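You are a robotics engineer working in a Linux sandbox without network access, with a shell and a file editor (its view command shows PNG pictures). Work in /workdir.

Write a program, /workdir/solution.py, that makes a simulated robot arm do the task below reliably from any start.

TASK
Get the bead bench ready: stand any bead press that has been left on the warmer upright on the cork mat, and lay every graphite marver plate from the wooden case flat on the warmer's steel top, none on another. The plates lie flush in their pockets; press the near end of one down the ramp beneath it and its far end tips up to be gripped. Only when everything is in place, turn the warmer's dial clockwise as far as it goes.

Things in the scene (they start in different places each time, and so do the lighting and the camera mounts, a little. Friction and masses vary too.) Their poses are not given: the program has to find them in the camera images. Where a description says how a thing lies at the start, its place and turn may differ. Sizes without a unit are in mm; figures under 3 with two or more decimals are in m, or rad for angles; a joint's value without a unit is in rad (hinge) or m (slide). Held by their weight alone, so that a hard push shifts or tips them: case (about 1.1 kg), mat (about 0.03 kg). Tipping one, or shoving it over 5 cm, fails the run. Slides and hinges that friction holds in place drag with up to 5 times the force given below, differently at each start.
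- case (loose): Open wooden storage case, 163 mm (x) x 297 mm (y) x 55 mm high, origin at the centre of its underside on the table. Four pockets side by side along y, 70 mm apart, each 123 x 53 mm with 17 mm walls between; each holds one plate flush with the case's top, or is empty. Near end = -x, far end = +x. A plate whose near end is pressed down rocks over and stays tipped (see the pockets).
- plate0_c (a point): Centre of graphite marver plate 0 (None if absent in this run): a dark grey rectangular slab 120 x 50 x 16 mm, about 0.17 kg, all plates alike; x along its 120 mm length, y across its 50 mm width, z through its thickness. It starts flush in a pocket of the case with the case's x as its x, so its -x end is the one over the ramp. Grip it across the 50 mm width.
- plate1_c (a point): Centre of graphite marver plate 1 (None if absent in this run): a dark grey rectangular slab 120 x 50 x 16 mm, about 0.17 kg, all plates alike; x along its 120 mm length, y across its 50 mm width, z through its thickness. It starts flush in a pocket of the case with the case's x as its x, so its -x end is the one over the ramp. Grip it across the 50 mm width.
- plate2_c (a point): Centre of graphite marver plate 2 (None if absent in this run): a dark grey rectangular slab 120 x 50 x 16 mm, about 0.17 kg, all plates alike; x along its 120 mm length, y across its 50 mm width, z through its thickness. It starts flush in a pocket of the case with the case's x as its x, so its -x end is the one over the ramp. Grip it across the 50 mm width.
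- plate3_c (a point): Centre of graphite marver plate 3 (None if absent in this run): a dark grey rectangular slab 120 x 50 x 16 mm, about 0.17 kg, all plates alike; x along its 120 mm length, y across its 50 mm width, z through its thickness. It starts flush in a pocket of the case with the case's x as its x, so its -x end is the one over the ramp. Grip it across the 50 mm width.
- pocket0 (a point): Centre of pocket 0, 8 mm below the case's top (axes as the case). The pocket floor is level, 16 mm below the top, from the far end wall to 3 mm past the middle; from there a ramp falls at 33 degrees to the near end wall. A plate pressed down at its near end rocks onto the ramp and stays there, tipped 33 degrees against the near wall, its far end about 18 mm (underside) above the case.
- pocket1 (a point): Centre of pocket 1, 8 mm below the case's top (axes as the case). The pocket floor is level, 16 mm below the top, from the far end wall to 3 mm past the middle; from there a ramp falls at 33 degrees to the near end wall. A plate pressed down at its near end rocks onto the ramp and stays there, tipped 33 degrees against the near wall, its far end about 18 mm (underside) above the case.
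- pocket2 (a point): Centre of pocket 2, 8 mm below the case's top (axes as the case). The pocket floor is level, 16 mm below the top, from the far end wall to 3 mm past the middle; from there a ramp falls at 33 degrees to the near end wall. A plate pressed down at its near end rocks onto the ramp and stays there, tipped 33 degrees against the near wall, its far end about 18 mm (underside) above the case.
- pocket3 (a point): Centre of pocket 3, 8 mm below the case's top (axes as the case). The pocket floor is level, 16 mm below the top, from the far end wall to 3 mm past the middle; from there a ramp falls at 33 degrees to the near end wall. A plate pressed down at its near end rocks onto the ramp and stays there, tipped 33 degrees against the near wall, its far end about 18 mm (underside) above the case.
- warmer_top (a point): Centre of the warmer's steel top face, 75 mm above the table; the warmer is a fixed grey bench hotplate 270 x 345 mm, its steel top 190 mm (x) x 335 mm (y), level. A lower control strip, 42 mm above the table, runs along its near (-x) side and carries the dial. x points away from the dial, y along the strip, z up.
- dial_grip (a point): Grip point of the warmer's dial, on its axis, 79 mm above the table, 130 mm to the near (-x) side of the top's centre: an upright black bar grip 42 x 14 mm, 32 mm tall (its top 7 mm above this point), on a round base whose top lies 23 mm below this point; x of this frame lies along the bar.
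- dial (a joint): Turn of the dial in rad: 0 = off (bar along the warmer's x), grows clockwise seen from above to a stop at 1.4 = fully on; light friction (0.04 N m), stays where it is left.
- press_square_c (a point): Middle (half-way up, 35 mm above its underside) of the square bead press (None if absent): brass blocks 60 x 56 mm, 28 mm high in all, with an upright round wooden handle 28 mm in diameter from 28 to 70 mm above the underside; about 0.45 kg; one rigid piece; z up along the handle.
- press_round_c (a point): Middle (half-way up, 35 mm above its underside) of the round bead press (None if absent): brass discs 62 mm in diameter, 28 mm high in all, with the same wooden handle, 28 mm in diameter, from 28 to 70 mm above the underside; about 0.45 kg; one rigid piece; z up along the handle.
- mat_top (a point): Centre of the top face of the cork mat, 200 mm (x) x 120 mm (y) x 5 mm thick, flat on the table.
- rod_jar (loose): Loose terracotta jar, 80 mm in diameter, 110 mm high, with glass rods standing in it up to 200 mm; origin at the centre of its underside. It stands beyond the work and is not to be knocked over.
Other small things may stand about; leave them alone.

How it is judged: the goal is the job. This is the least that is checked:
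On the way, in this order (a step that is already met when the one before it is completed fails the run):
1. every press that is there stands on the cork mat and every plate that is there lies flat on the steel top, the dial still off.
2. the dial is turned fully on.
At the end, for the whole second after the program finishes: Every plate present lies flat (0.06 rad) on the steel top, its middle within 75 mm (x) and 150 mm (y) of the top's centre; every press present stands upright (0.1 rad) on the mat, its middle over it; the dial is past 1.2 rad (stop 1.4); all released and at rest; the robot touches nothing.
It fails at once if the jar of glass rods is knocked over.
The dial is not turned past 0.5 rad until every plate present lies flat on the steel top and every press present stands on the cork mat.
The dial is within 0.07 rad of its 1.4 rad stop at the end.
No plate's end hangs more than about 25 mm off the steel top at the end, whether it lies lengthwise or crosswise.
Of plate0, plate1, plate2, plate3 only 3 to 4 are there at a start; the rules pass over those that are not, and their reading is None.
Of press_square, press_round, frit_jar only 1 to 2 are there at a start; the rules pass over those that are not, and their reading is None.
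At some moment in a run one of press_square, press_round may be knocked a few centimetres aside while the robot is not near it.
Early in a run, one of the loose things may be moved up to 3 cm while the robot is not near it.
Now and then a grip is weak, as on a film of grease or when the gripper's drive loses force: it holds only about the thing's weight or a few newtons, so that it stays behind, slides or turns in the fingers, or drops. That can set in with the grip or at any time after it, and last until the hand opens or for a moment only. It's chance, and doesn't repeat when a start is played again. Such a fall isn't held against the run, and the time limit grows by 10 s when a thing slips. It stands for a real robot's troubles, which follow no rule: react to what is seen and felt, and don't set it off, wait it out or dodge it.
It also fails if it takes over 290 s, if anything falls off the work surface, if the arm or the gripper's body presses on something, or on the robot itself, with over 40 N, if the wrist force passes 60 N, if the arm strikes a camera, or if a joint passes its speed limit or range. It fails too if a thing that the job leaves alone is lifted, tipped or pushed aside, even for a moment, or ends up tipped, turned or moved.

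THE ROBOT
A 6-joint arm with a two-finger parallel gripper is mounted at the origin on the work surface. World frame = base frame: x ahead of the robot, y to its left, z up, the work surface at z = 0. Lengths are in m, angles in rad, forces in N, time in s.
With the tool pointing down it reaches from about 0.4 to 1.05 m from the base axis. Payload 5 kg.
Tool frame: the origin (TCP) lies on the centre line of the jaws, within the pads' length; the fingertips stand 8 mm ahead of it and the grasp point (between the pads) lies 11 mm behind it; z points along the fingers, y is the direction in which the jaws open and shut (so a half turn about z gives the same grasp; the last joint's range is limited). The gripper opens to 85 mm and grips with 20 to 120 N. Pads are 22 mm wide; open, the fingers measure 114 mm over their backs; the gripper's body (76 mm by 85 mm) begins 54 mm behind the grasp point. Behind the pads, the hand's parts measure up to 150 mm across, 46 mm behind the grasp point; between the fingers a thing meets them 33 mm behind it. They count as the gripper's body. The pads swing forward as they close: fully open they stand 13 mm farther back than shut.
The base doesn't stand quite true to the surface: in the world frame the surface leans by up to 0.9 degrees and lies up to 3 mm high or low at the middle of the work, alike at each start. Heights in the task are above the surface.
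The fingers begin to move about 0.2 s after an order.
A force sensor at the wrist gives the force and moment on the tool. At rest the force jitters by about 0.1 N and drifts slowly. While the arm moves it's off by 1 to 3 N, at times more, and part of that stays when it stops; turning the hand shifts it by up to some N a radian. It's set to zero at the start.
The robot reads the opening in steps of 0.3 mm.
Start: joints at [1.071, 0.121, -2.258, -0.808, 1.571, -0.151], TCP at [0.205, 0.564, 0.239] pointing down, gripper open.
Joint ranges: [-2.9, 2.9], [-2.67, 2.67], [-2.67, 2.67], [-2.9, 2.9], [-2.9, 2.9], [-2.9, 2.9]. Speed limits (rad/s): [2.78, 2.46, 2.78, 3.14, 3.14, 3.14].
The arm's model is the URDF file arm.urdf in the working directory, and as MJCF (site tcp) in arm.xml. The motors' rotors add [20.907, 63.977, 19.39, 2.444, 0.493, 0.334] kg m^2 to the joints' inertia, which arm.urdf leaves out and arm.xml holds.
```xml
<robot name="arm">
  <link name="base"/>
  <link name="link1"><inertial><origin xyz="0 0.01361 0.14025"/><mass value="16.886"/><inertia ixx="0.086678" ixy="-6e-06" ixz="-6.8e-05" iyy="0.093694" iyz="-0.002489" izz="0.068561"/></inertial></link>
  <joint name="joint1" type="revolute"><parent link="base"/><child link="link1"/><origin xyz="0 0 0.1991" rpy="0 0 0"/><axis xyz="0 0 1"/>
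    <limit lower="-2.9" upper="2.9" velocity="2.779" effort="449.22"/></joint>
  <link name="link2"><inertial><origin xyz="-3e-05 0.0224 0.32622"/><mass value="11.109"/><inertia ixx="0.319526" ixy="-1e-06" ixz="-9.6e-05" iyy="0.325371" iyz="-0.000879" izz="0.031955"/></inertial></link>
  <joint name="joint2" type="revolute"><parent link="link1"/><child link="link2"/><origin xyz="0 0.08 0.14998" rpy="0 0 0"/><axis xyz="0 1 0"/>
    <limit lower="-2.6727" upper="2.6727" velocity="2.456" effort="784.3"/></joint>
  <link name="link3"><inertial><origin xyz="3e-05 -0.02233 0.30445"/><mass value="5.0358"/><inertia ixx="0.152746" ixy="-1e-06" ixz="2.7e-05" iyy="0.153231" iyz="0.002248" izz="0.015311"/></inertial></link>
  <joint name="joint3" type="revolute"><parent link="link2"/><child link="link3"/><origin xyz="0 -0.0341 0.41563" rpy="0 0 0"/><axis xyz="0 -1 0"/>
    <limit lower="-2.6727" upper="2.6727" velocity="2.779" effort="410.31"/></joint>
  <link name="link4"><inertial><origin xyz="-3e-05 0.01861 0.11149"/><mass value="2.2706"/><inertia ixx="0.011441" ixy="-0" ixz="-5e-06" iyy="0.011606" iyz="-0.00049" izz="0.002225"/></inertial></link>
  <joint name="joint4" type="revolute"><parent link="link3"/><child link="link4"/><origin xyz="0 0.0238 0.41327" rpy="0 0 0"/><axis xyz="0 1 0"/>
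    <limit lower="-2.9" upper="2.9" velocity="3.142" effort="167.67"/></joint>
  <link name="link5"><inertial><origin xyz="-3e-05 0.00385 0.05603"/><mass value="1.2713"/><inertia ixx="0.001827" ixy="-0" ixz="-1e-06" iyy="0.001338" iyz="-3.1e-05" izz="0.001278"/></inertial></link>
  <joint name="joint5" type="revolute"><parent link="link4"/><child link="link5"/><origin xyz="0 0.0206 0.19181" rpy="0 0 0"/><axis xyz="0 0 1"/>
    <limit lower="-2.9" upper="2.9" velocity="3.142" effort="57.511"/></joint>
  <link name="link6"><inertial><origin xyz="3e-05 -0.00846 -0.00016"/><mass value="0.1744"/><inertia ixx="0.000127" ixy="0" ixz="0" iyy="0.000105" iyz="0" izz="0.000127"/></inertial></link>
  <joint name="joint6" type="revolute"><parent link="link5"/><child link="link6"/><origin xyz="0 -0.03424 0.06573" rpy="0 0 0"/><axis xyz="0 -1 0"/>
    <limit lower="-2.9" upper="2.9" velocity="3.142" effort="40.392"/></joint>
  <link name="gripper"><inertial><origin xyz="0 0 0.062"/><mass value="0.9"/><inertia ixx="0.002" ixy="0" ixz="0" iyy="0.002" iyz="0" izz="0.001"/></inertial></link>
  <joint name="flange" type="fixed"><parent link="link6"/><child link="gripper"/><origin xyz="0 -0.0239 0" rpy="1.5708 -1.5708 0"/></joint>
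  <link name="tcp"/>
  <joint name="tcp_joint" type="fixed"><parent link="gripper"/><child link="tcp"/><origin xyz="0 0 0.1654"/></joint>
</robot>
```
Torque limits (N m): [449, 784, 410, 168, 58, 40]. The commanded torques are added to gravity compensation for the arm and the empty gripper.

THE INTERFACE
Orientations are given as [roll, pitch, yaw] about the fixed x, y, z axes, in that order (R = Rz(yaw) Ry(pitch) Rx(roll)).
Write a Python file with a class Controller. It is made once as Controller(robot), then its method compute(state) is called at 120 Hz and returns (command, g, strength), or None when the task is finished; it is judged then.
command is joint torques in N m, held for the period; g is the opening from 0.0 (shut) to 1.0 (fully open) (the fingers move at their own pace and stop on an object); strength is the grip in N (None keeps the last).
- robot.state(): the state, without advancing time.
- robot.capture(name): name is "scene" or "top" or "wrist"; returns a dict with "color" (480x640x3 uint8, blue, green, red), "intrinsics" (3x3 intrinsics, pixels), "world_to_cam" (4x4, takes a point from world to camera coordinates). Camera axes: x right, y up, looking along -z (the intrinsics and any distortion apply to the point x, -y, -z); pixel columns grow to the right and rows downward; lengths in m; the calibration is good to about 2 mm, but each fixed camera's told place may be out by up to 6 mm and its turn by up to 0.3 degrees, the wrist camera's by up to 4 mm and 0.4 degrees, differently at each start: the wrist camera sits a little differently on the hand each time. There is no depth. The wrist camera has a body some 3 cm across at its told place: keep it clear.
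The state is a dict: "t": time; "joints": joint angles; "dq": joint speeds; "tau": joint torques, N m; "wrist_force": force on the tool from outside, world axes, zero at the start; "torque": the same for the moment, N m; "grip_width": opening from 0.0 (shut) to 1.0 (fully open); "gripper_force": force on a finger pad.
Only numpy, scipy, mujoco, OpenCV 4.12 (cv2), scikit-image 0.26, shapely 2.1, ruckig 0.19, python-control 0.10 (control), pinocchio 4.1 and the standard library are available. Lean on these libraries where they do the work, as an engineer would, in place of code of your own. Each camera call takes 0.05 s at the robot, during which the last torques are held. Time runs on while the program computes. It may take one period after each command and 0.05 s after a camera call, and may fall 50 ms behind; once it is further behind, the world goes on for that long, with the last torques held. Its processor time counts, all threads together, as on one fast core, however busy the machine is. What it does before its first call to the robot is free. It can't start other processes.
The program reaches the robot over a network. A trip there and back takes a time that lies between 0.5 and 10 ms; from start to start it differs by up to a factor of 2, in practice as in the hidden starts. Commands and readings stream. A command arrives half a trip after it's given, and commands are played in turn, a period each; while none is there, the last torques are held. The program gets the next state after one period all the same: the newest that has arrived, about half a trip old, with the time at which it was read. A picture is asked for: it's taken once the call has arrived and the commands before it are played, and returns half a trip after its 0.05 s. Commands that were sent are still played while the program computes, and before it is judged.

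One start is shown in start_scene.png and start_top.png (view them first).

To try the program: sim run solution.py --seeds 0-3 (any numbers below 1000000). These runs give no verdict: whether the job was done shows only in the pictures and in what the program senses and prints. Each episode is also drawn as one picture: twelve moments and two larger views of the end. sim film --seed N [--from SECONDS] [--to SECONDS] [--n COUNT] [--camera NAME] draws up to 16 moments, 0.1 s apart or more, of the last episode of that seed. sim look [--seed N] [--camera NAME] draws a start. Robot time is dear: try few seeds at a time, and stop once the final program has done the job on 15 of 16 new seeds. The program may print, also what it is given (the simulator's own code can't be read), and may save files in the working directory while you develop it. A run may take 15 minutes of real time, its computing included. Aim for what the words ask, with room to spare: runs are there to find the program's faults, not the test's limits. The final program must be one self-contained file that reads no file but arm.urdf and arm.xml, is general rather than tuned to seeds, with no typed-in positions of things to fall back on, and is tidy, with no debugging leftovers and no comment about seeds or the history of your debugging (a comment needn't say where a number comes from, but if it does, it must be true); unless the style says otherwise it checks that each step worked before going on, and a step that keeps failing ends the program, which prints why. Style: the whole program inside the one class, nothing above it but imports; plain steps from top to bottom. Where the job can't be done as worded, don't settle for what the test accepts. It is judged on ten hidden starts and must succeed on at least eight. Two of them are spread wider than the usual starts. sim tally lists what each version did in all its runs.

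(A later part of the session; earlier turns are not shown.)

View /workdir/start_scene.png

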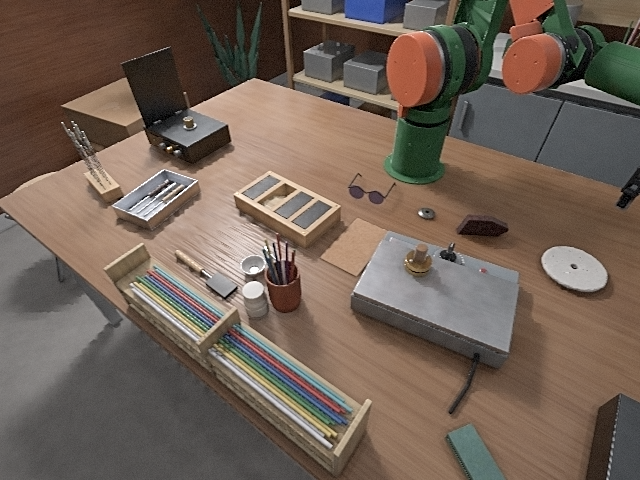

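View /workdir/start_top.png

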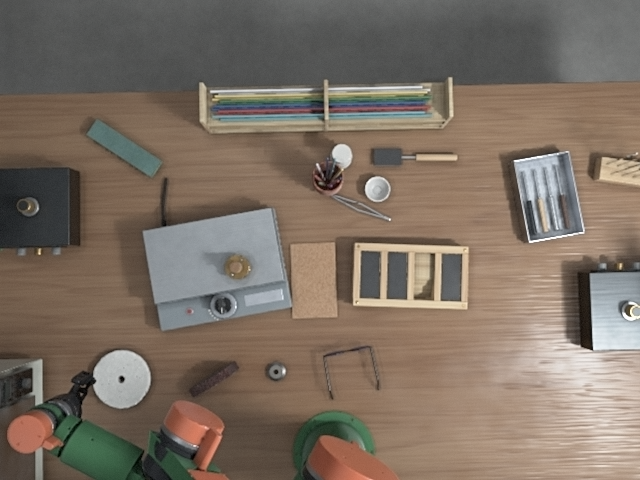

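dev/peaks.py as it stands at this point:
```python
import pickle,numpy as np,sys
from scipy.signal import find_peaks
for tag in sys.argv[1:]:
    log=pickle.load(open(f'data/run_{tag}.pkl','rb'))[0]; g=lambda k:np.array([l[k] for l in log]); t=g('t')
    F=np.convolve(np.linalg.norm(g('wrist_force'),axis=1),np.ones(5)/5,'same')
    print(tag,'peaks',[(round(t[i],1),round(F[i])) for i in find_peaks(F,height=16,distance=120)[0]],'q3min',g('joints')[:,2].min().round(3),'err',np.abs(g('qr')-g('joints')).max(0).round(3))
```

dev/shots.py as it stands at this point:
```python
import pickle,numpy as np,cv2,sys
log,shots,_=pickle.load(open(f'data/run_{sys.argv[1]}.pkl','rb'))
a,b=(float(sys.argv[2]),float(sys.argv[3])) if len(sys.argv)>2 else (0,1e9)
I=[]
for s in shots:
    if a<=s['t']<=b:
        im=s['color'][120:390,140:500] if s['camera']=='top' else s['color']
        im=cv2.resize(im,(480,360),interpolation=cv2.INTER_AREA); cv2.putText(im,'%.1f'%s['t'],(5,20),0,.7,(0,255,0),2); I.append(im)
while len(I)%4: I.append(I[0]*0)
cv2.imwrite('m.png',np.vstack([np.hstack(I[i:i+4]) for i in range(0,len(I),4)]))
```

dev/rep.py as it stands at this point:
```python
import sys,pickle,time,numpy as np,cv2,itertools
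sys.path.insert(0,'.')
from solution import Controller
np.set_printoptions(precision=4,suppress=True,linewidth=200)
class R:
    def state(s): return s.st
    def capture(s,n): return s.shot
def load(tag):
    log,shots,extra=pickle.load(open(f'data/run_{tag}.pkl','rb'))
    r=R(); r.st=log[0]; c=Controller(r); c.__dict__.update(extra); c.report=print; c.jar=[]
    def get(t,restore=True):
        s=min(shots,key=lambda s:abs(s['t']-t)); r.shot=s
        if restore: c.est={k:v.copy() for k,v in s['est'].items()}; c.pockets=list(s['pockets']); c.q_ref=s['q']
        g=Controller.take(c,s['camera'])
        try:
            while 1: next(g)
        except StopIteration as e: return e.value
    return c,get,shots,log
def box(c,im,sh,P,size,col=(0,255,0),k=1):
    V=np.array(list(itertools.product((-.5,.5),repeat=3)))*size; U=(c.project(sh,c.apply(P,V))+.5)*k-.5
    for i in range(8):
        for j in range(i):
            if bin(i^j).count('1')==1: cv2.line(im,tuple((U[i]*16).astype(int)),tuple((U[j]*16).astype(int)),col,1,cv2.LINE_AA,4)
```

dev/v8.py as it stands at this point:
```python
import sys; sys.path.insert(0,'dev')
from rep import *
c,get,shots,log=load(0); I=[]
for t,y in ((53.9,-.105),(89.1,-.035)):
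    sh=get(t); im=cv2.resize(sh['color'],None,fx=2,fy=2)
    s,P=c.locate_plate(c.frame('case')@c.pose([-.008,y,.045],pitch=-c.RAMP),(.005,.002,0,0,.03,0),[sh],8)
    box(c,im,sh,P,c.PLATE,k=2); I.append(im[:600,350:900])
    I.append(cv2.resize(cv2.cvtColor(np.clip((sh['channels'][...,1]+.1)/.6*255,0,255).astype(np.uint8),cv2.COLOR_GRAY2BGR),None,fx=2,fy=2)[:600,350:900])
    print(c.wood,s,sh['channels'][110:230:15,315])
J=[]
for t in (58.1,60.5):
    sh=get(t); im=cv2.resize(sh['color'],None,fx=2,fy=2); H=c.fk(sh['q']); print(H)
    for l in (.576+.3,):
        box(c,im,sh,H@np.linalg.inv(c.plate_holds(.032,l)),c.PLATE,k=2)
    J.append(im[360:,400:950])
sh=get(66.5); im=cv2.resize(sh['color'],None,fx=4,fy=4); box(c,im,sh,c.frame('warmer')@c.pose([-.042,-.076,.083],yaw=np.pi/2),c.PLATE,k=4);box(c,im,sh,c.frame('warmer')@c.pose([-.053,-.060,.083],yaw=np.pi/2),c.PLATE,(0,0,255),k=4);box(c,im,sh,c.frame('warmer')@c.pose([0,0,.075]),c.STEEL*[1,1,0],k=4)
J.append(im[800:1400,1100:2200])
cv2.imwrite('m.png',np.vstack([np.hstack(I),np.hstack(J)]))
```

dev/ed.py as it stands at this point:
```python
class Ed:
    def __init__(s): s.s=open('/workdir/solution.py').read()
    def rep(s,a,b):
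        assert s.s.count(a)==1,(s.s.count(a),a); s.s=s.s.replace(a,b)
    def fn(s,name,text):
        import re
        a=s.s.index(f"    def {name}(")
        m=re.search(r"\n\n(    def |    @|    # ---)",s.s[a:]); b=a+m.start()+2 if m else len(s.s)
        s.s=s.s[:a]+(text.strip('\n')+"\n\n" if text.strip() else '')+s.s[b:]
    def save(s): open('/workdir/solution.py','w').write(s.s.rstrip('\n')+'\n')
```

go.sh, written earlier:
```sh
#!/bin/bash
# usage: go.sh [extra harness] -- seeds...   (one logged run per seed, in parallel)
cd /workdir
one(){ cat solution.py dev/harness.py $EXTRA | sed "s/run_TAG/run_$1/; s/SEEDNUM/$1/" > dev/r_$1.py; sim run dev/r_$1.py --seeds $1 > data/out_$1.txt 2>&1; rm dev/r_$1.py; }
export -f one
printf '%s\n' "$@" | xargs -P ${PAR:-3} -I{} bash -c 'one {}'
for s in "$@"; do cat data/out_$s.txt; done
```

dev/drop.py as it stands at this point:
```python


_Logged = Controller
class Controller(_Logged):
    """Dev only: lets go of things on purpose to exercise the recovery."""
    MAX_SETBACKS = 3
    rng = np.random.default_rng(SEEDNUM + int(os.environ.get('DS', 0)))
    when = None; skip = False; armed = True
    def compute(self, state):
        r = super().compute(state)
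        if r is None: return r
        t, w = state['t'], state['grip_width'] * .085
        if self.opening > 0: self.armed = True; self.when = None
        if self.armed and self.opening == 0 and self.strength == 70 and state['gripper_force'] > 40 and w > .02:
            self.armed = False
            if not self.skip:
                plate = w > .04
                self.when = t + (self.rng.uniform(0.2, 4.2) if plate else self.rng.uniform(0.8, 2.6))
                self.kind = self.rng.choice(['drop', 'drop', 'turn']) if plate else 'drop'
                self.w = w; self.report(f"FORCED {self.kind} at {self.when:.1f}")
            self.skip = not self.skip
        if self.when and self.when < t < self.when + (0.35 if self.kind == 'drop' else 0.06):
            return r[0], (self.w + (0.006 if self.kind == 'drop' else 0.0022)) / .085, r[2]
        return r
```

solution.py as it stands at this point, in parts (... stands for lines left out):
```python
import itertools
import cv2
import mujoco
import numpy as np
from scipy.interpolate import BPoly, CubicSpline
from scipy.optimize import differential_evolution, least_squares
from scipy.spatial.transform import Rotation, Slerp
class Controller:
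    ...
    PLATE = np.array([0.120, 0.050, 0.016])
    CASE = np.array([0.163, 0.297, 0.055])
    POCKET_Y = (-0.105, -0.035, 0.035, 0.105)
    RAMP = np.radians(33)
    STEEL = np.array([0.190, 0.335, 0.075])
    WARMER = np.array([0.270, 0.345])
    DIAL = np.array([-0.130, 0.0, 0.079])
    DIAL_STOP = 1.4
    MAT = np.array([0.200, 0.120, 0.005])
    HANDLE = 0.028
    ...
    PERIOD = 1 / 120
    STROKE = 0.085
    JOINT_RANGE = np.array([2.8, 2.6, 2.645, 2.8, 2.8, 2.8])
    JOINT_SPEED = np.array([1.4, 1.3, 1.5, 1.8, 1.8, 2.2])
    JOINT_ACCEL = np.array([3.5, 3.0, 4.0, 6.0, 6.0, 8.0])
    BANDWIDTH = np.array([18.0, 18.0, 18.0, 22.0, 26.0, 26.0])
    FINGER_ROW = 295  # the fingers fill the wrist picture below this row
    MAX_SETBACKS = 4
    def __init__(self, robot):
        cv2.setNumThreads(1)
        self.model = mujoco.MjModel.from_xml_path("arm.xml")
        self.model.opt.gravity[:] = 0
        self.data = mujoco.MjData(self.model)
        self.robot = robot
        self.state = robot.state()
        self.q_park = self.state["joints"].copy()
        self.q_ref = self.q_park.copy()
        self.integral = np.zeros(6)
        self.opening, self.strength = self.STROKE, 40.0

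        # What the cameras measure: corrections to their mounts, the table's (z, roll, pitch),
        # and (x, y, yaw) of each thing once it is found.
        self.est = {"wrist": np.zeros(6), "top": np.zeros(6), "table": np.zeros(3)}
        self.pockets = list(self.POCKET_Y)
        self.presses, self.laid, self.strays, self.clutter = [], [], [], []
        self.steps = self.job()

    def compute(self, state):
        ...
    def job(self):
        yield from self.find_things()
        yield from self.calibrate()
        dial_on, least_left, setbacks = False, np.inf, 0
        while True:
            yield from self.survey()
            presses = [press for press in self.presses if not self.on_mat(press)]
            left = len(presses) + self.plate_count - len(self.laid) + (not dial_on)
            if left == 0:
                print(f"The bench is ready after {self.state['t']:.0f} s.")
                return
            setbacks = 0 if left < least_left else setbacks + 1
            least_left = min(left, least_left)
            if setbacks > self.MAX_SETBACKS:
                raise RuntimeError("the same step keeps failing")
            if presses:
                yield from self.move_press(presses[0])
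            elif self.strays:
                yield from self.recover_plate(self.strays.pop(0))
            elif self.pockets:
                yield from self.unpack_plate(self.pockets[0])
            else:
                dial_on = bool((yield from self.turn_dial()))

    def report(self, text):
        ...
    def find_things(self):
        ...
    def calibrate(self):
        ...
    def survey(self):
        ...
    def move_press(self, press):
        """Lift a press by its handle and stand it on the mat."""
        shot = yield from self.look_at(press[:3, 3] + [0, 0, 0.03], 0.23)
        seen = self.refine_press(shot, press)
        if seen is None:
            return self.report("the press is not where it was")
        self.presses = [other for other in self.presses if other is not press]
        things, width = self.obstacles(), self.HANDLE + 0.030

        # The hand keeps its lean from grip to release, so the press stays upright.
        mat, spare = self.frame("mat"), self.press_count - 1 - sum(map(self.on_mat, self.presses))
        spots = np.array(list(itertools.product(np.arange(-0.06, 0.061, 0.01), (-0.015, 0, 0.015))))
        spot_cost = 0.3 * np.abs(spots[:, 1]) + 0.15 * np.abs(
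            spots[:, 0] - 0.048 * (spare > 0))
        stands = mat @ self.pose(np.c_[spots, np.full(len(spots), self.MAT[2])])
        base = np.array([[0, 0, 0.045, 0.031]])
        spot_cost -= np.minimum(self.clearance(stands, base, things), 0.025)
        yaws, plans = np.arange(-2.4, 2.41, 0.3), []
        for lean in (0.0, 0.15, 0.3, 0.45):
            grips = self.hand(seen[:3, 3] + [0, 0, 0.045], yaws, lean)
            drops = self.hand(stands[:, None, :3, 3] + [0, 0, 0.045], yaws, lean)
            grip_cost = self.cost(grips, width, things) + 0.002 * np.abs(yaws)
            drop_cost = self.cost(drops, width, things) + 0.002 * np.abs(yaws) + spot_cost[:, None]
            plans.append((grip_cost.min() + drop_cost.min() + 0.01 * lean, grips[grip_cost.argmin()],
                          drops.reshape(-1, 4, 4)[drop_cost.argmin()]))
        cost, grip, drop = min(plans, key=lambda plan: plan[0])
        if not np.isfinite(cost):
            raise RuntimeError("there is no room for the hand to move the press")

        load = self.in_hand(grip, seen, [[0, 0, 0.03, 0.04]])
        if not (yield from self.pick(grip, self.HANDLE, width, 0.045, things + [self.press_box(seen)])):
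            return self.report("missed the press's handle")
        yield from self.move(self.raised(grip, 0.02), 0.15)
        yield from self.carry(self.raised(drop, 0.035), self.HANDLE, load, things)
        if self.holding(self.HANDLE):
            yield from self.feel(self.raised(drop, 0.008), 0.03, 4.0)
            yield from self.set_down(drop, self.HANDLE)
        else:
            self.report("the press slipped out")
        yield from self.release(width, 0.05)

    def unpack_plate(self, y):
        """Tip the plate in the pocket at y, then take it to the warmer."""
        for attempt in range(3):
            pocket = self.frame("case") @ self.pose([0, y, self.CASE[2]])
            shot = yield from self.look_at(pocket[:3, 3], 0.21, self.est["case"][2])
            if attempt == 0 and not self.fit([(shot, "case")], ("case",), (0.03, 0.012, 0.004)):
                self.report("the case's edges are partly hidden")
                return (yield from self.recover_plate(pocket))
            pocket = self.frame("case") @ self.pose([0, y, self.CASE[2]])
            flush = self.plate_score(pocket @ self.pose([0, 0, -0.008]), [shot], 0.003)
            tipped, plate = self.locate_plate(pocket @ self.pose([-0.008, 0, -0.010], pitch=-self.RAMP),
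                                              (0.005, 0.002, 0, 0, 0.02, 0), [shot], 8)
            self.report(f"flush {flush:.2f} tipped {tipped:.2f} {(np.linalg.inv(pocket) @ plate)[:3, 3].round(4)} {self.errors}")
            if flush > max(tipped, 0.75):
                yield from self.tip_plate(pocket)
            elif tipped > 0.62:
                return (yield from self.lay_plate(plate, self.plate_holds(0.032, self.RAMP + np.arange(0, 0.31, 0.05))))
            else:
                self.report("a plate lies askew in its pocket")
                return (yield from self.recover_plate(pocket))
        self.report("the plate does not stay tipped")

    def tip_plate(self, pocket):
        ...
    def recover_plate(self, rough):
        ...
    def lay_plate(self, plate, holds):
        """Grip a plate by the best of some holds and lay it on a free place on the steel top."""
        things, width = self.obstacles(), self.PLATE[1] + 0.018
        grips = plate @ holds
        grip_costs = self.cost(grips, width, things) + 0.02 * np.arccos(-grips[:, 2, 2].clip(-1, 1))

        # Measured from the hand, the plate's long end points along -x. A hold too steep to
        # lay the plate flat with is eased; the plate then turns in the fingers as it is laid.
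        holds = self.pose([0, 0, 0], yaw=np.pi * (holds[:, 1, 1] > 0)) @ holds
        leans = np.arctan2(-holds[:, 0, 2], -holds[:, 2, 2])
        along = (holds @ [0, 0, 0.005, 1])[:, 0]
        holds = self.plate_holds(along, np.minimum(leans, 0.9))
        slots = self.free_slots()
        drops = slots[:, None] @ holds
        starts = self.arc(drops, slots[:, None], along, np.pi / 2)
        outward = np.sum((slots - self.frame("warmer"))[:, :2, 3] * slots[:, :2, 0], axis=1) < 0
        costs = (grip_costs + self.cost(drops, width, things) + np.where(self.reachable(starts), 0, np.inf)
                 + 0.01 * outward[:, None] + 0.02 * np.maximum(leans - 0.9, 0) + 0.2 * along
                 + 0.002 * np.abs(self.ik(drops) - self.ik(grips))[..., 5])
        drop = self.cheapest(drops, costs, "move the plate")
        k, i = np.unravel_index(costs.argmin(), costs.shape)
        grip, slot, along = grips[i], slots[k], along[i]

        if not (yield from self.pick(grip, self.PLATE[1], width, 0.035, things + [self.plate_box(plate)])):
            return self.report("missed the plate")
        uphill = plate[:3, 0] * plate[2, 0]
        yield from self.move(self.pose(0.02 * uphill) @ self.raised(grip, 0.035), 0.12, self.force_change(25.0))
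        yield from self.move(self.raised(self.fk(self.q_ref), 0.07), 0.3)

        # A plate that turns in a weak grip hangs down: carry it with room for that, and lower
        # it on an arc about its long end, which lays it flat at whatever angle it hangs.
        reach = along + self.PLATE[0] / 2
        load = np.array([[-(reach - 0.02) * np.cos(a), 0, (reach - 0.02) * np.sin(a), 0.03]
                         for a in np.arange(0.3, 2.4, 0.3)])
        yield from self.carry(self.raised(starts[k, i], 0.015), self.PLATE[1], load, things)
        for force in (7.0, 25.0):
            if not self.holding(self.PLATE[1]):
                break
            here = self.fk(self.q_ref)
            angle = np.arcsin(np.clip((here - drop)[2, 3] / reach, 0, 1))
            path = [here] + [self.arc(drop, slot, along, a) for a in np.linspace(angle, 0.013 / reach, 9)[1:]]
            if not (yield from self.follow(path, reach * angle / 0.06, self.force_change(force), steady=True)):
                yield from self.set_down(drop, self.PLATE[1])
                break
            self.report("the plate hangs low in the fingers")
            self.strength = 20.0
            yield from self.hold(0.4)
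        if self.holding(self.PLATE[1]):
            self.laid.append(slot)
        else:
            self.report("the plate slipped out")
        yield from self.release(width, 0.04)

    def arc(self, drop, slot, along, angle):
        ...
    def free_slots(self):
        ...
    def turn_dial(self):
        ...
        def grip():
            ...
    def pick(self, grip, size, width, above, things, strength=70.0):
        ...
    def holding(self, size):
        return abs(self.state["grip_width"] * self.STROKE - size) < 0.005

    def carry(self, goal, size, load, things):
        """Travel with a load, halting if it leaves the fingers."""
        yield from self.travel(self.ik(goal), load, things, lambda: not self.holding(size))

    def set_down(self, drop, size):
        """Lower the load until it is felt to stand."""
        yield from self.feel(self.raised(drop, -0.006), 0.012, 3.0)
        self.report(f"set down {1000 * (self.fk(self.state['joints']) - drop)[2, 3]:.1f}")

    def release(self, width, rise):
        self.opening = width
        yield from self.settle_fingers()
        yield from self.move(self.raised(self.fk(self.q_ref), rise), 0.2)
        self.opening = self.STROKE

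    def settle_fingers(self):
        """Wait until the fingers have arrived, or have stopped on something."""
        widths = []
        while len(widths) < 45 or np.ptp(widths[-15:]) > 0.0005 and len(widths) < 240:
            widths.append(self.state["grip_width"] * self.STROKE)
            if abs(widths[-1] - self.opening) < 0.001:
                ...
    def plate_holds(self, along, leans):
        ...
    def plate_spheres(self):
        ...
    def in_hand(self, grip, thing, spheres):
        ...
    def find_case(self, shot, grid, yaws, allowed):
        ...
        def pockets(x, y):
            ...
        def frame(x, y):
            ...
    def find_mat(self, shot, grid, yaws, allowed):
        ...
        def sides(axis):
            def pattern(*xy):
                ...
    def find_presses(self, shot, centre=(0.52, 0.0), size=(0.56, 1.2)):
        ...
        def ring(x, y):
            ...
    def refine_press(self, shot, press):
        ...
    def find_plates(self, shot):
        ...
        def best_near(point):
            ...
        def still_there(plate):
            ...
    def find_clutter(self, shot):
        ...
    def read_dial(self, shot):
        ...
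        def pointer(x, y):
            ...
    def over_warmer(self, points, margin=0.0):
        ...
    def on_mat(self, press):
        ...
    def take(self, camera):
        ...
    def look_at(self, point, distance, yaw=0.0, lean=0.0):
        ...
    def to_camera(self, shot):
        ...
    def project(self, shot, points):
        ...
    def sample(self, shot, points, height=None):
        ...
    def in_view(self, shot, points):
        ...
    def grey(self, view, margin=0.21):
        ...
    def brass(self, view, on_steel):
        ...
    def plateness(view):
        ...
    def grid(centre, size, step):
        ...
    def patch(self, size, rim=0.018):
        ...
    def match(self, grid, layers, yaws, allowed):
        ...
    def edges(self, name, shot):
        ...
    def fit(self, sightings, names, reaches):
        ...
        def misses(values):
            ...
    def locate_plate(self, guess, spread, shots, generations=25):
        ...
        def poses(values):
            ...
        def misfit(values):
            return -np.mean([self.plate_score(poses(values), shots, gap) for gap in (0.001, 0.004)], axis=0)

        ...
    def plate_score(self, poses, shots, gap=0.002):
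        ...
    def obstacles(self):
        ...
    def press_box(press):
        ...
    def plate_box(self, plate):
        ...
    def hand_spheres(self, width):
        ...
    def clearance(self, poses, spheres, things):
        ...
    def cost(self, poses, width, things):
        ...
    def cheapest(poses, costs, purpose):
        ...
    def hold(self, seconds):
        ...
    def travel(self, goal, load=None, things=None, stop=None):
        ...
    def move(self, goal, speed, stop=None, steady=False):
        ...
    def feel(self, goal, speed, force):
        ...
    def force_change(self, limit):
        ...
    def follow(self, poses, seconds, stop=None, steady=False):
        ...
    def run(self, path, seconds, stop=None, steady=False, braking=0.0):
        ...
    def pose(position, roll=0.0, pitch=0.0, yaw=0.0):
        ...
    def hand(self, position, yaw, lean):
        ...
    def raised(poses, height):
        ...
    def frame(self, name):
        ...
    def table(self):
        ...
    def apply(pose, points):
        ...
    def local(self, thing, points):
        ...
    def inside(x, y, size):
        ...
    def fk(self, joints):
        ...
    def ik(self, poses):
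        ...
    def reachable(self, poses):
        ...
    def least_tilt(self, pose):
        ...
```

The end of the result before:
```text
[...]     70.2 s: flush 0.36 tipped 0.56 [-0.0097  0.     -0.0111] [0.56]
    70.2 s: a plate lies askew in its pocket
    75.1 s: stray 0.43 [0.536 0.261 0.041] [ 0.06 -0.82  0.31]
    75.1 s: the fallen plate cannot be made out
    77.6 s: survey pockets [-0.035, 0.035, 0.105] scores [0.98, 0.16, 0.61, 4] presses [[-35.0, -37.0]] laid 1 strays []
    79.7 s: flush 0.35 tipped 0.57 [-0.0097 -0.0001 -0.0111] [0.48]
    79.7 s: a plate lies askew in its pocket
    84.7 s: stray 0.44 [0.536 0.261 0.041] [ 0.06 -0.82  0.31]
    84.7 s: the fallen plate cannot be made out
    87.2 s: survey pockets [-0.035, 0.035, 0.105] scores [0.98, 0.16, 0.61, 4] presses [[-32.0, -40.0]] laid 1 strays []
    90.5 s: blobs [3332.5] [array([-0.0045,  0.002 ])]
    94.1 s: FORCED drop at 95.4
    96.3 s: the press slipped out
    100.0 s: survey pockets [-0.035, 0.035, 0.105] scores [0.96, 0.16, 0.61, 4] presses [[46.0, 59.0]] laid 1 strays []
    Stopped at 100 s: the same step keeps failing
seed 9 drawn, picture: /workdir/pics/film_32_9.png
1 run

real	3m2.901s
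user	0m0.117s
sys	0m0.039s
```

```bash
cd /workdir; python dev/peaks.py 1 6 9; python dev/shots.py 6 45 56; cp m.png m2.png
cat > dev/v8.py <<'E'
import sys; sys.path.insert(0,'dev')
from rep import *
I=[];J=[]
for tag,t,y in ((9,33.4,-.105),(9,60.6,-.035),(1,93.7,.105)):
    c,get,shots,log=load(tag)
    sh=get(t); im=cv2.resize(sh['color'],None,fx=2,fy=2)
    s,P=c.locate_plate(c.frame('case')@c.pose([-.008,y,.045],pitch=-c.RAMP),(.005,.002,0,0,.02,0),[sh],8)
    box(c,im,sh,P,c.PLATE,k=2); I.append(im[:600,350:900])
    J.append(cv2.resize(cv2.cvtColor(np.clip((sh['channels'][...,1]+.1)/.6*255,0,255).astype(np.uint8),cv2.COLOR_GRAY2BGR),None,fx=2,fy=2)[:600,350:900])
    print(c.wood,s,sh['channels'][90:270:12,315].T)
cv2.imwrite('m.png',np.vstack([np.hstack(I),np.hstack(J)]))
E
python dev/v8.py
```

View /workdir/m.png

View /workdir/m2.png

```text
1 peaks [(np.float64(21.3), 30), (np.float64(45.9), 16), (np.float64(54.2), 21), (np.float64(57.3), 48)] q3min -2.643 err [0.002 0.003 0.002 0.004 0.004 0.004]
6 peaks [(np.float64(34.3), 23), (np.float64(44.2), 17)] q3min -2.642 err [0.001 0.001 0.002 0.003 0.004 0.004]
9 peaks [] q3min -2.555 err [0.001 0.002 0.002 0.003 0.004 0.004]
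[4.8353 0.3904 0.0176] 0.5465247432163131 [[ 4.5479  4.4665  4.4402  4.3875  4.373   4.3988  4.455   4.4742  4.4872  4.4686  4.4956  4.5033  4.502   4.2205  4.2767]
 [ 0.0598  0.0458  0.038   0.0312  0.0279  0.0305  0.0335  0.0356  0.0517  0.0627  0.0941  0.111   0.1354  0.2978  0.3606]
 [-0.0093 -0.009  -0.0096 -0.0084 -0.0124 -0.0123 -0.0149 -0.0087 -0.0081 -0.0158 -0.0189 -0.0199 -0.0218 -0.0076  0.0046]]
[4.8353 0.3904 0.0176] 0.5718675851583621 [[ 4.6528  4.5669  4.5709  4.5463  4.5172  4.5211  4.5179  4.5147  4.5274  4.5206  4.5064  4.5136  4.5173  4.2212  4.1783]
 [ 0.0608  0.0345  0.0291  0.0259  0.0217  0.0228  0.0321  0.0422  0.0431  0.0609  0.0773  0.0971  0.1107  0.2599  0.3492]
 [-0.0115 -0.0069 -0.013  -0.0103 -0.0164 -0.0102 -0.0113 -0.0093 -0.0111 -0.0095 -0.0148 -0.0175 -0.0156 -0.0068  0.0022]]
[ 4.9424  0.4073 -0.0051] 0.6405280232162618 [[ 4.0914  4.1991  4.5803  4.5969  4.606   4.6001  4.5909  4.603   4.5907  4.5803  4.565   4.5457  4.5087  3.9332  4.0612]
 [ 0.2798  0.1347  0.0358  0.0292  0.0234  0.0251  0.0215  0.0267  0.0254  0.0367  0.0442  0.0529  0.0761  0.2406  0.3792]
 [ 0.0063 -0.0015 -0.0006 -0.003  -0.0004 -0.0041 -0.0057 -0.0031  0.0004  0.0007 -0.0065 -0.0036 -0.0018  0.0188  0.0385]]
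```

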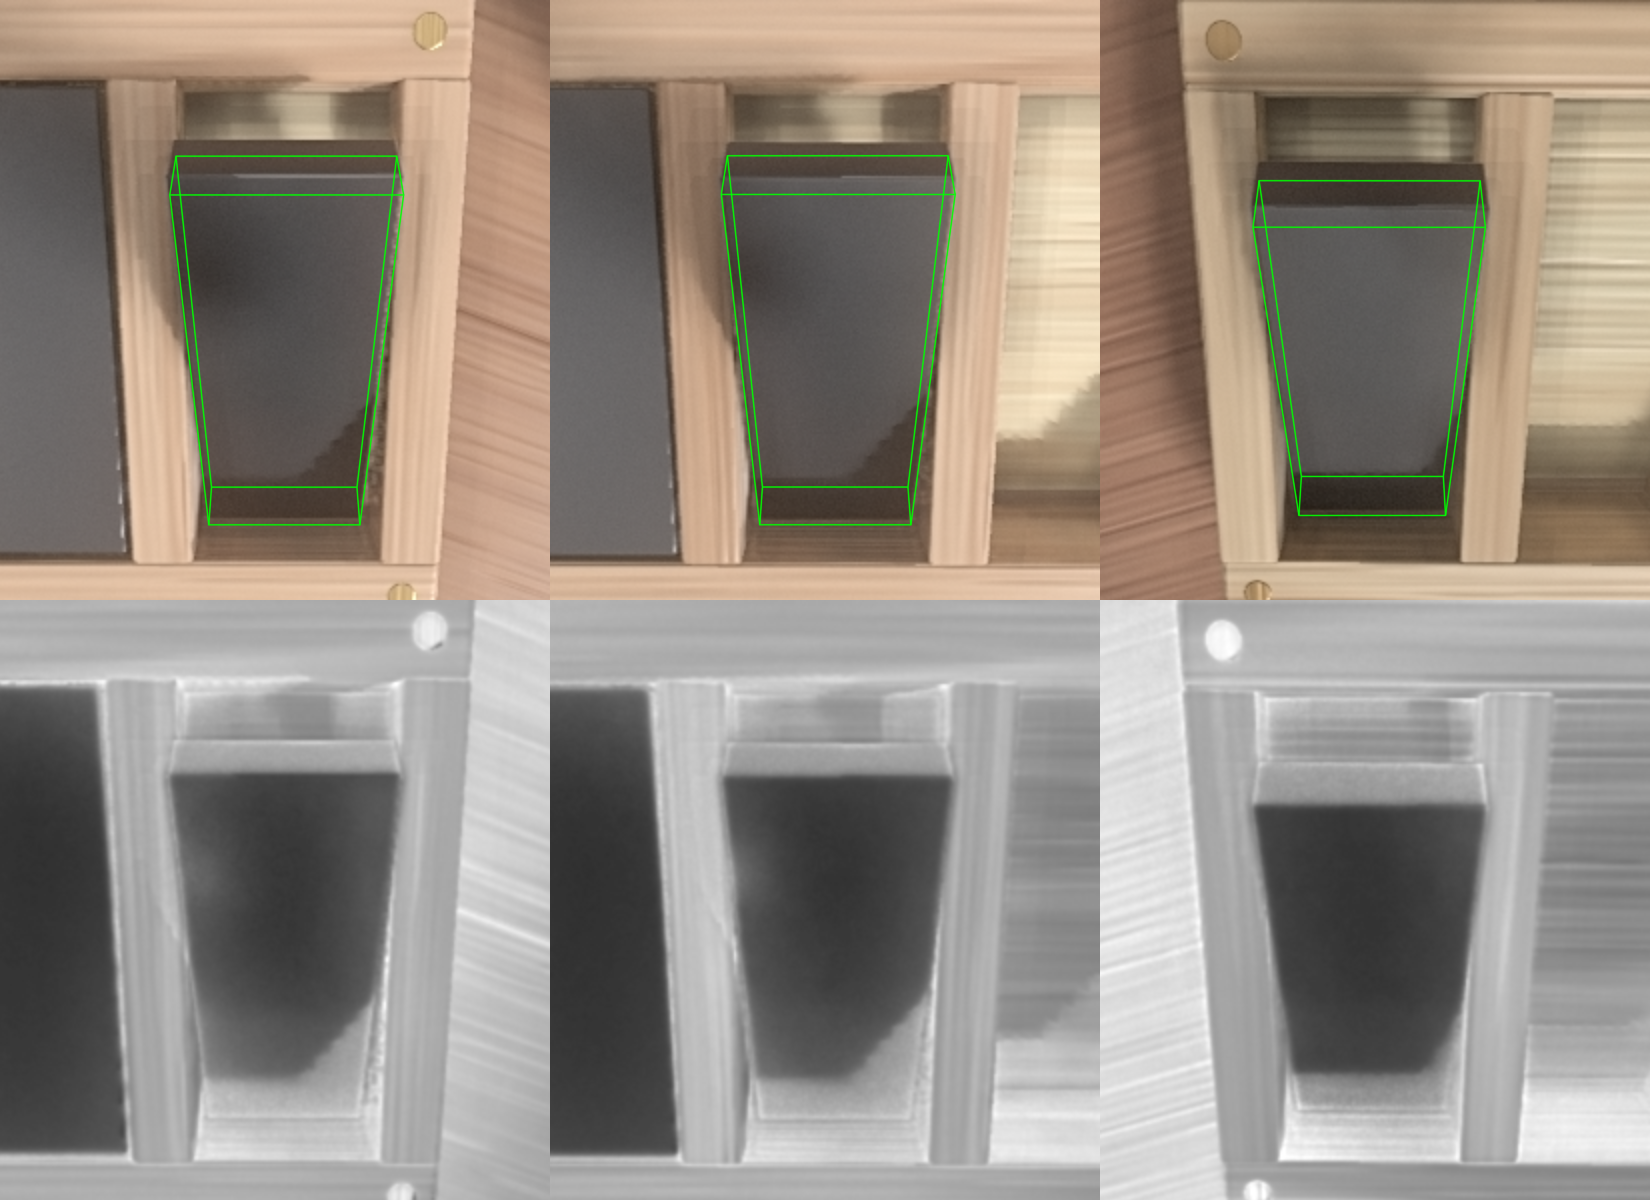

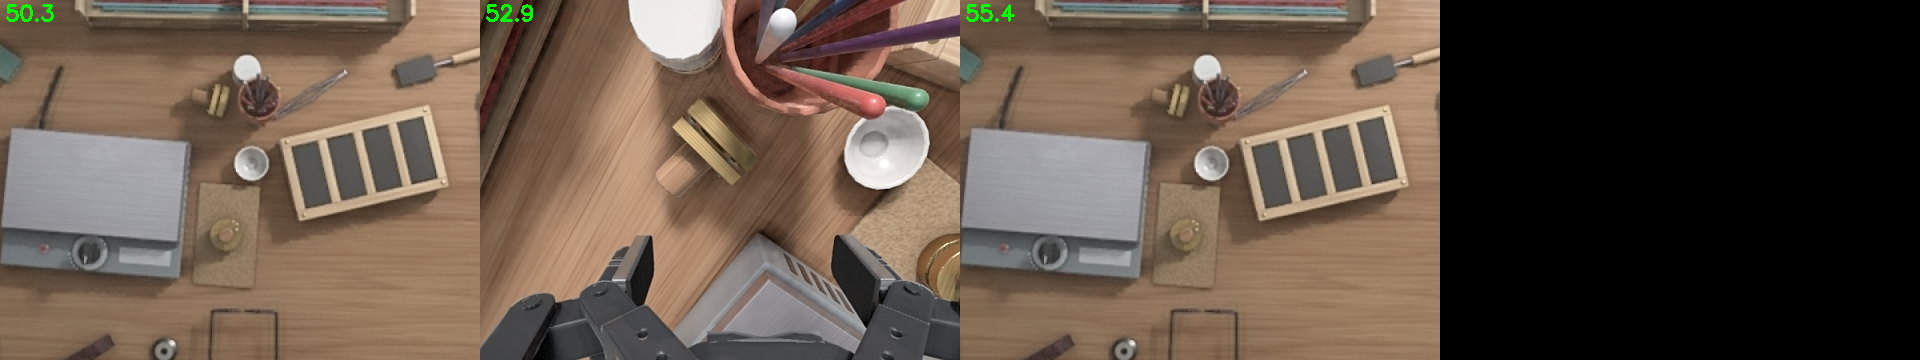

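```bash
cd /workdir; cat > /tmp/e.py <<'E'
import sys; sys.path.insert(0,'dev')
from ed import Ed
e=Ed()
e.fn('plate_score','''
    def plate_score(self, poses, shots, gap):
        """How well plate poses fit the pictures, 0 to 1: a step across the outline, grey within."""
        flat = poses.reshape(-1, 4, 4)
        points, axes, faces = self.plate_edges

        def placed(local):
            return local @ flat[:, :3, :3].transpose(0, 2, 1) + flat[:, None, :3, 3]

        middle = placed(np.array([[x, y, 0] for x in (-0.04, -0.013, 0.013, 0.04) for y in (-0.013, 0.013)]))
        scores = []
        for shot in shots:
            eye = np.linalg.inv(self.to_camera(shot) @ flat)[:, None, :3, 3] - points
            outline = ((eye * faces[:, 0]).sum(axis=-1) > 0) != ((eye * faces[:, 1]).sum(axis=-1) > 0)
            out = np.cross(eye, axes)
            out *= gap * np.sign((out * faces.sum(axis=1)).sum(axis=-1, keepdims=True)) / np.linalg.norm(
                out, axis=-1, keepdims=True)
            inner, outer = placed(points - out), placed(points + out)
            step = np.clip(self.plateness(self.sample(shot, inner) - self.sample(shot, outer)) / 0.35, 0, 1)
            edge = (step * outline * self.in_view(shot, outer)).sum(axis=1) / outline.sum(axis=1)
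            scores.append(edge * (0.4 + 0.6 * self.grey(self.sample(shot, middle), 0.1).mean(axis=1)))
        return np.mean(scores, axis=0).reshape(poses.shape[:-2])

    def box_edges(self, size, counts):
        """Points along a box's edges, each with its edge's direction and its two faces' normals."""
        points, axes, faces = [], [], []
        for axis, count in enumerate(counts):
            a, b = np.delete(np.eye(3), axis, axis=0)
            for i, j, k in itertools.product((-1, 1), (-1, 1), (np.arange(count) + 0.5) / count * 2 - 1):
                points.append((i * a + j * b + k * np.eye(3)[axis]) * size / 2)
                axes.append(np.eye(3)[axis])
                faces.append((i * a, j * b))
        return np.array(points), np.array(axes), np.array(faces)
''')
e.rep("        self.model.opt.gravity[:] = 0\n        self.data = mujoco.MjData(self.model)\n","        self.model.opt.gravity[:] = 0\n        self.data = mujoco.MjData(self.model)\n        self.plate_edges = self.box_edges(self.PLATE, (7, 4, 1))\n")
e.rep('''        dial_on, least_left, setbacks = False, np.inf, 0''','''        dial_on, left_before, setbacks = False, np.inf, 0''')
e.rep('''            setbacks = 0 if left < least_left else setbacks + 1
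            least_left = min(left, least_left)
''','''            setbacks, left_before = (0 if left < left_before else setbacks + 1), left
''')
e.fn('set_down','''
    def set_down(self, drop, size):
        """Lower the load until it is felt to stand, or leaves the fingers."""
        for height, speed, force in ((0.008, 0.025, 4.0), (-0.006, 0.009, 3.0)):
            if self.fk(self.q_ref)[2, 3] > drop[2, 3] + height + 0.003:
                yield from self.hold(0.1)
                touch = self.force_change(force)
                if (yield from self.move(self.raised(drop, height), speed,
                                         lambda: touch() or not self.holding(size), steady=True)):
                    break
        self.report(f"set down {1000 * (self.fk(self.state['joints']) - drop)[2, 3]:.1f}")
''')
e.rep("            yield from self.feel(self.raised(drop, 0.008), 0.03, 4.0)\n","")
e.rep("np.linspace(angle, 0.013 / reach, 9)","np.linspace(angle, 0.0105 / reach, 9)")
e.rep('''            if not (yield from self.follow(path, reach * angle / 0.06, self.force_change(force), steady=True)):
''','''            touch = self.force_change(force)
            if not (yield from self.follow(path, reach * angle / 0.06,
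                                           lambda: touch() or not self.holding(self.PLATE[1]), steady=True)):
''')
e.save()
E
python /tmp/e.py; cat > dev/v8.py <<'E'
import sys; sys.path.insert(0,'dev')
from rep import *
for tag,t,y in ((9,28.8,-.105),(9,33.4,-.105),(9,60.6,-.035),(1,88.6,.105),(1,93.7,.105),(3,48.4,-.105),(3,113.8,.105),(0,89.1,-.035)):
    c,get,shots,log=load(tag); sh=get(t); c.fit([(sh,'case')],('case',),(.03,.012,.004)); K=c.frame('case')@c.pose([0,y,.055]); t0=time.time()
    s,P=c.locate_plate(K@c.pose([-.008,0,-.01],pitch=-c.RAMP),(.005,.002,0,0,.02,0),[sh],8)
    print(tag,t,round(s,2),c.plate_score(K@c.pose([0,0,-.008]),[sh],.003).round(2),(np.linalg.inv(K)@P)[:3,3],round(time.time()-t0,3))
E
python dev/v8.py
sed -i "s/and w > .02:/and w > .04:/; s/\['drop', 'drop', 'turn'\]/['drop', 'drop', 'drop', 'turn']/; s/else 0.06)/else 0.12)/; s/uniform(0.2, 4.2)/uniform(0.3, 3.8)/" dev/drop.py
time EXTRA=dev/drop.py dev/go.sh 12 18
```

```text
9 28.8 0.58 1.0 [-0.0076  0.0003 -0.0097] 0.023
9 33.4 0.89 0.84 [-0.0074  0.0017 -0.0096] 0.022
9 60.6 0.87 0.85 [-0.0073  0.0004 -0.0095] 0.02
1 88.6 0.52 1.0 [-0.0039 -0.0003 -0.0074] 0.024
1 93.7 0.96 0.83 [-0.007  -0.0004 -0.0093] 0.025
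3 48.4 0.97 0.84 [-0.0086 -0.0016 -0.0104] 0.025
3 113.8 0.67 0.39 [-0.0039 -0.0006 -0.0073] 0.021
0 89.1 1.0 0.87 [-0.0085  0.0004 -0.0103] 0.022
seed 12: ran (154.47 s, 3.46 s of it while the program computed)
  peaks (forces smoothed over 0.04 s; joint_speed as a share of its limit): {'wrist_N': 11.94, 'joint_speed': 0.7}
  printed:
    0.2 s: 3 plates and 0 presses
    11.7 s: calib [0.36, 0.35, 0.73, 0.39, 0.51] {'wrist': [0.3, 1.2, 2.4, -0.3, 1.5, 2.4], 'table': [7.8, 0.1, 12.6]}
    13.9 s: survey pockets [-0.105, 0.035, 0.105] scores [0.15, 0.15] presses [] laid 0 strays []
    18.6 s: flush 1.00 tipped 0.54 [-0.0071  0.0008 -0.0094] [0.91]
    21.6 s: pressed -17.9
    23.2 s: flush 0.93 tipped 0.95 [-0.008  -0.0001 -0.01  ] [0.91]
    25.6 s: FORCED turn at 26.8
    27.4 s: the plate slipped out
    32.9 s: survey pockets [-0.105, 0.035, 0.105] scores [0.15, 0.15] presses [] laid 0 strays []
    37.6 s: flush 1.00 tipped 0.55 [-0.0079  0.0007 -0.0099] [0.58]
    40.6 s: pressed -18.0
    42.2 s: flush 0.91 tipped 0.93 [-0.0081  0.0012 -0.0101] [0.58]
    53.3 s: set down -1.6
    55.5 s: survey pockets [0.035, 0.105] scores [0.15, 0.15, 0.62, 4] presses [] laid 1 strays []
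    59.9 s: flush 1.00 tipped 0.52 [-0.0047  0.0008 -0.0079] [0.92]
    63.1 s: pressed -18.3
    64.8 s: flush 0.94 tipped 0.96 [-0.0078  0.0005 -0.0099] [0.92]
    67.3 s: FORCED turn at 68.3
    69.2 s: the plate slipped out
    74.3 s: survey pockets [0.035, 0.105] scores [0.16, 0.16, 0.62, 4] presses [] laid 1 strays []
    78.7 s: flush 1.00 tipped 0.72 [-0.0113 -0.0009 -0.0122] [1.05]
    82.0 s: pressed -19.1
    83.7 s: flush 0.94 tipped 0.97 [-0.0071 -0.0003 -0.0094] [1.05]
    94.7 s: set down -0.0
    98.2 s: survey pockets [0.105] scores [0.16, 0.16, 0.62, 4, 0.6, 2] presses [] laid 2 strays []
    102.3 s: flush 1.00 tipped 0.51 [-0.0089  0.0007 -0.0106] [0.89]
    105.7 s: pressed -18.2
    107.4 s: flush 0.96 tipped 0.96 [-0.0079  0.0001 -0.0099] [0.89]
    110.0 s: FORCED drop at 110.9
    111.8 s: the plate slipped out
    116.7 s: survey pockets [0.105] scores [0.15, 0.15, 0.62, 4, 0.6, 2] presses [] laid 2 strays []
    120.8 s: flush 1.00 tipped 0.52 [-0.0086  0.0006 -0.0104] [0.91]
    124.1 s: pressed -18.3
    125.8 s: flush 0.93 tipped 0.98 [-0.0082 -0.0005 -0.0102] [0.91]
    136.2 s: set down -0.9
    138.6 s: survey pockets [] scores [0.16, 0.16, 0.62, 4, 0.6, 2, 0.62, 3] presses [] laid 3 strays []
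    140.7 s: pointer 0.99 0.02 [0.0004 0.0004]
    150.4 s: pointer 0.95 1.42 [-0.0008  0.    ]
    150.4 s: dial felt True at 1.401 seen 1.400
    152.3 s: survey pockets [] scores [0.16, 0.16, 0.62, 4, 0.6, 2, 0.62, 3] presses [] laid 3 strays []
    The bench is ready after 152 s.
seed 12 drawn, picture: /workdir/pics/film_33_12.png
1 run
seed 18: stopped at 34.40 s: the force at the wrist passed 60 N (34.4 s, 1.24 s of it while the program computed)
  peaks (forces smoothed over 0.04 s; joint_speed as a share of its limit): {'wrist_N': 61.02, 'joint_speed': 0.7}
  printed:
    0.2 s: 4 plates and 0 presses
    9.4 s: calib [0.29, 0.39, 0.37, 0.61, 0.36] {'wrist': [0.5, -1.7, 3.6, -3.7, -2.0, -2.3], 'table': [1.8, -1.0, 4.3]}
    13.4 s: survey pockets [-0.105, -0.035, 0.035, 0.105] scores [0.17, 0.17] presses [] laid 0 strays []
    15.6 s: flush 1.00 tipped 0.56 [-0.0107  0.0002 -0.0118] [0.49]
    18.6 s: pressed -17.3
    20.3 s: flush 0.89 tipped 0.99 [-0.008  -0.0001 -0.01  ] [0.49]
    22.8 s: FORCED drop at 24.5
    25.4 s: the plate slipped out
    29.2 s: survey pockets [-0.105, -0.035, 0.035, 0.105] scores [0.17, 0.17] presses [] laid 0 strays []
    31.4 s: flush 0.54 tipped 0.71 [-0.0046 -0.0006 -0.0078] [0.74]
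seed 18 drawn, picture: /workdir/pics/film_34_18.png
1 run

real	3m37.165s
user	0m0.071s
sys	0m0.043s
```

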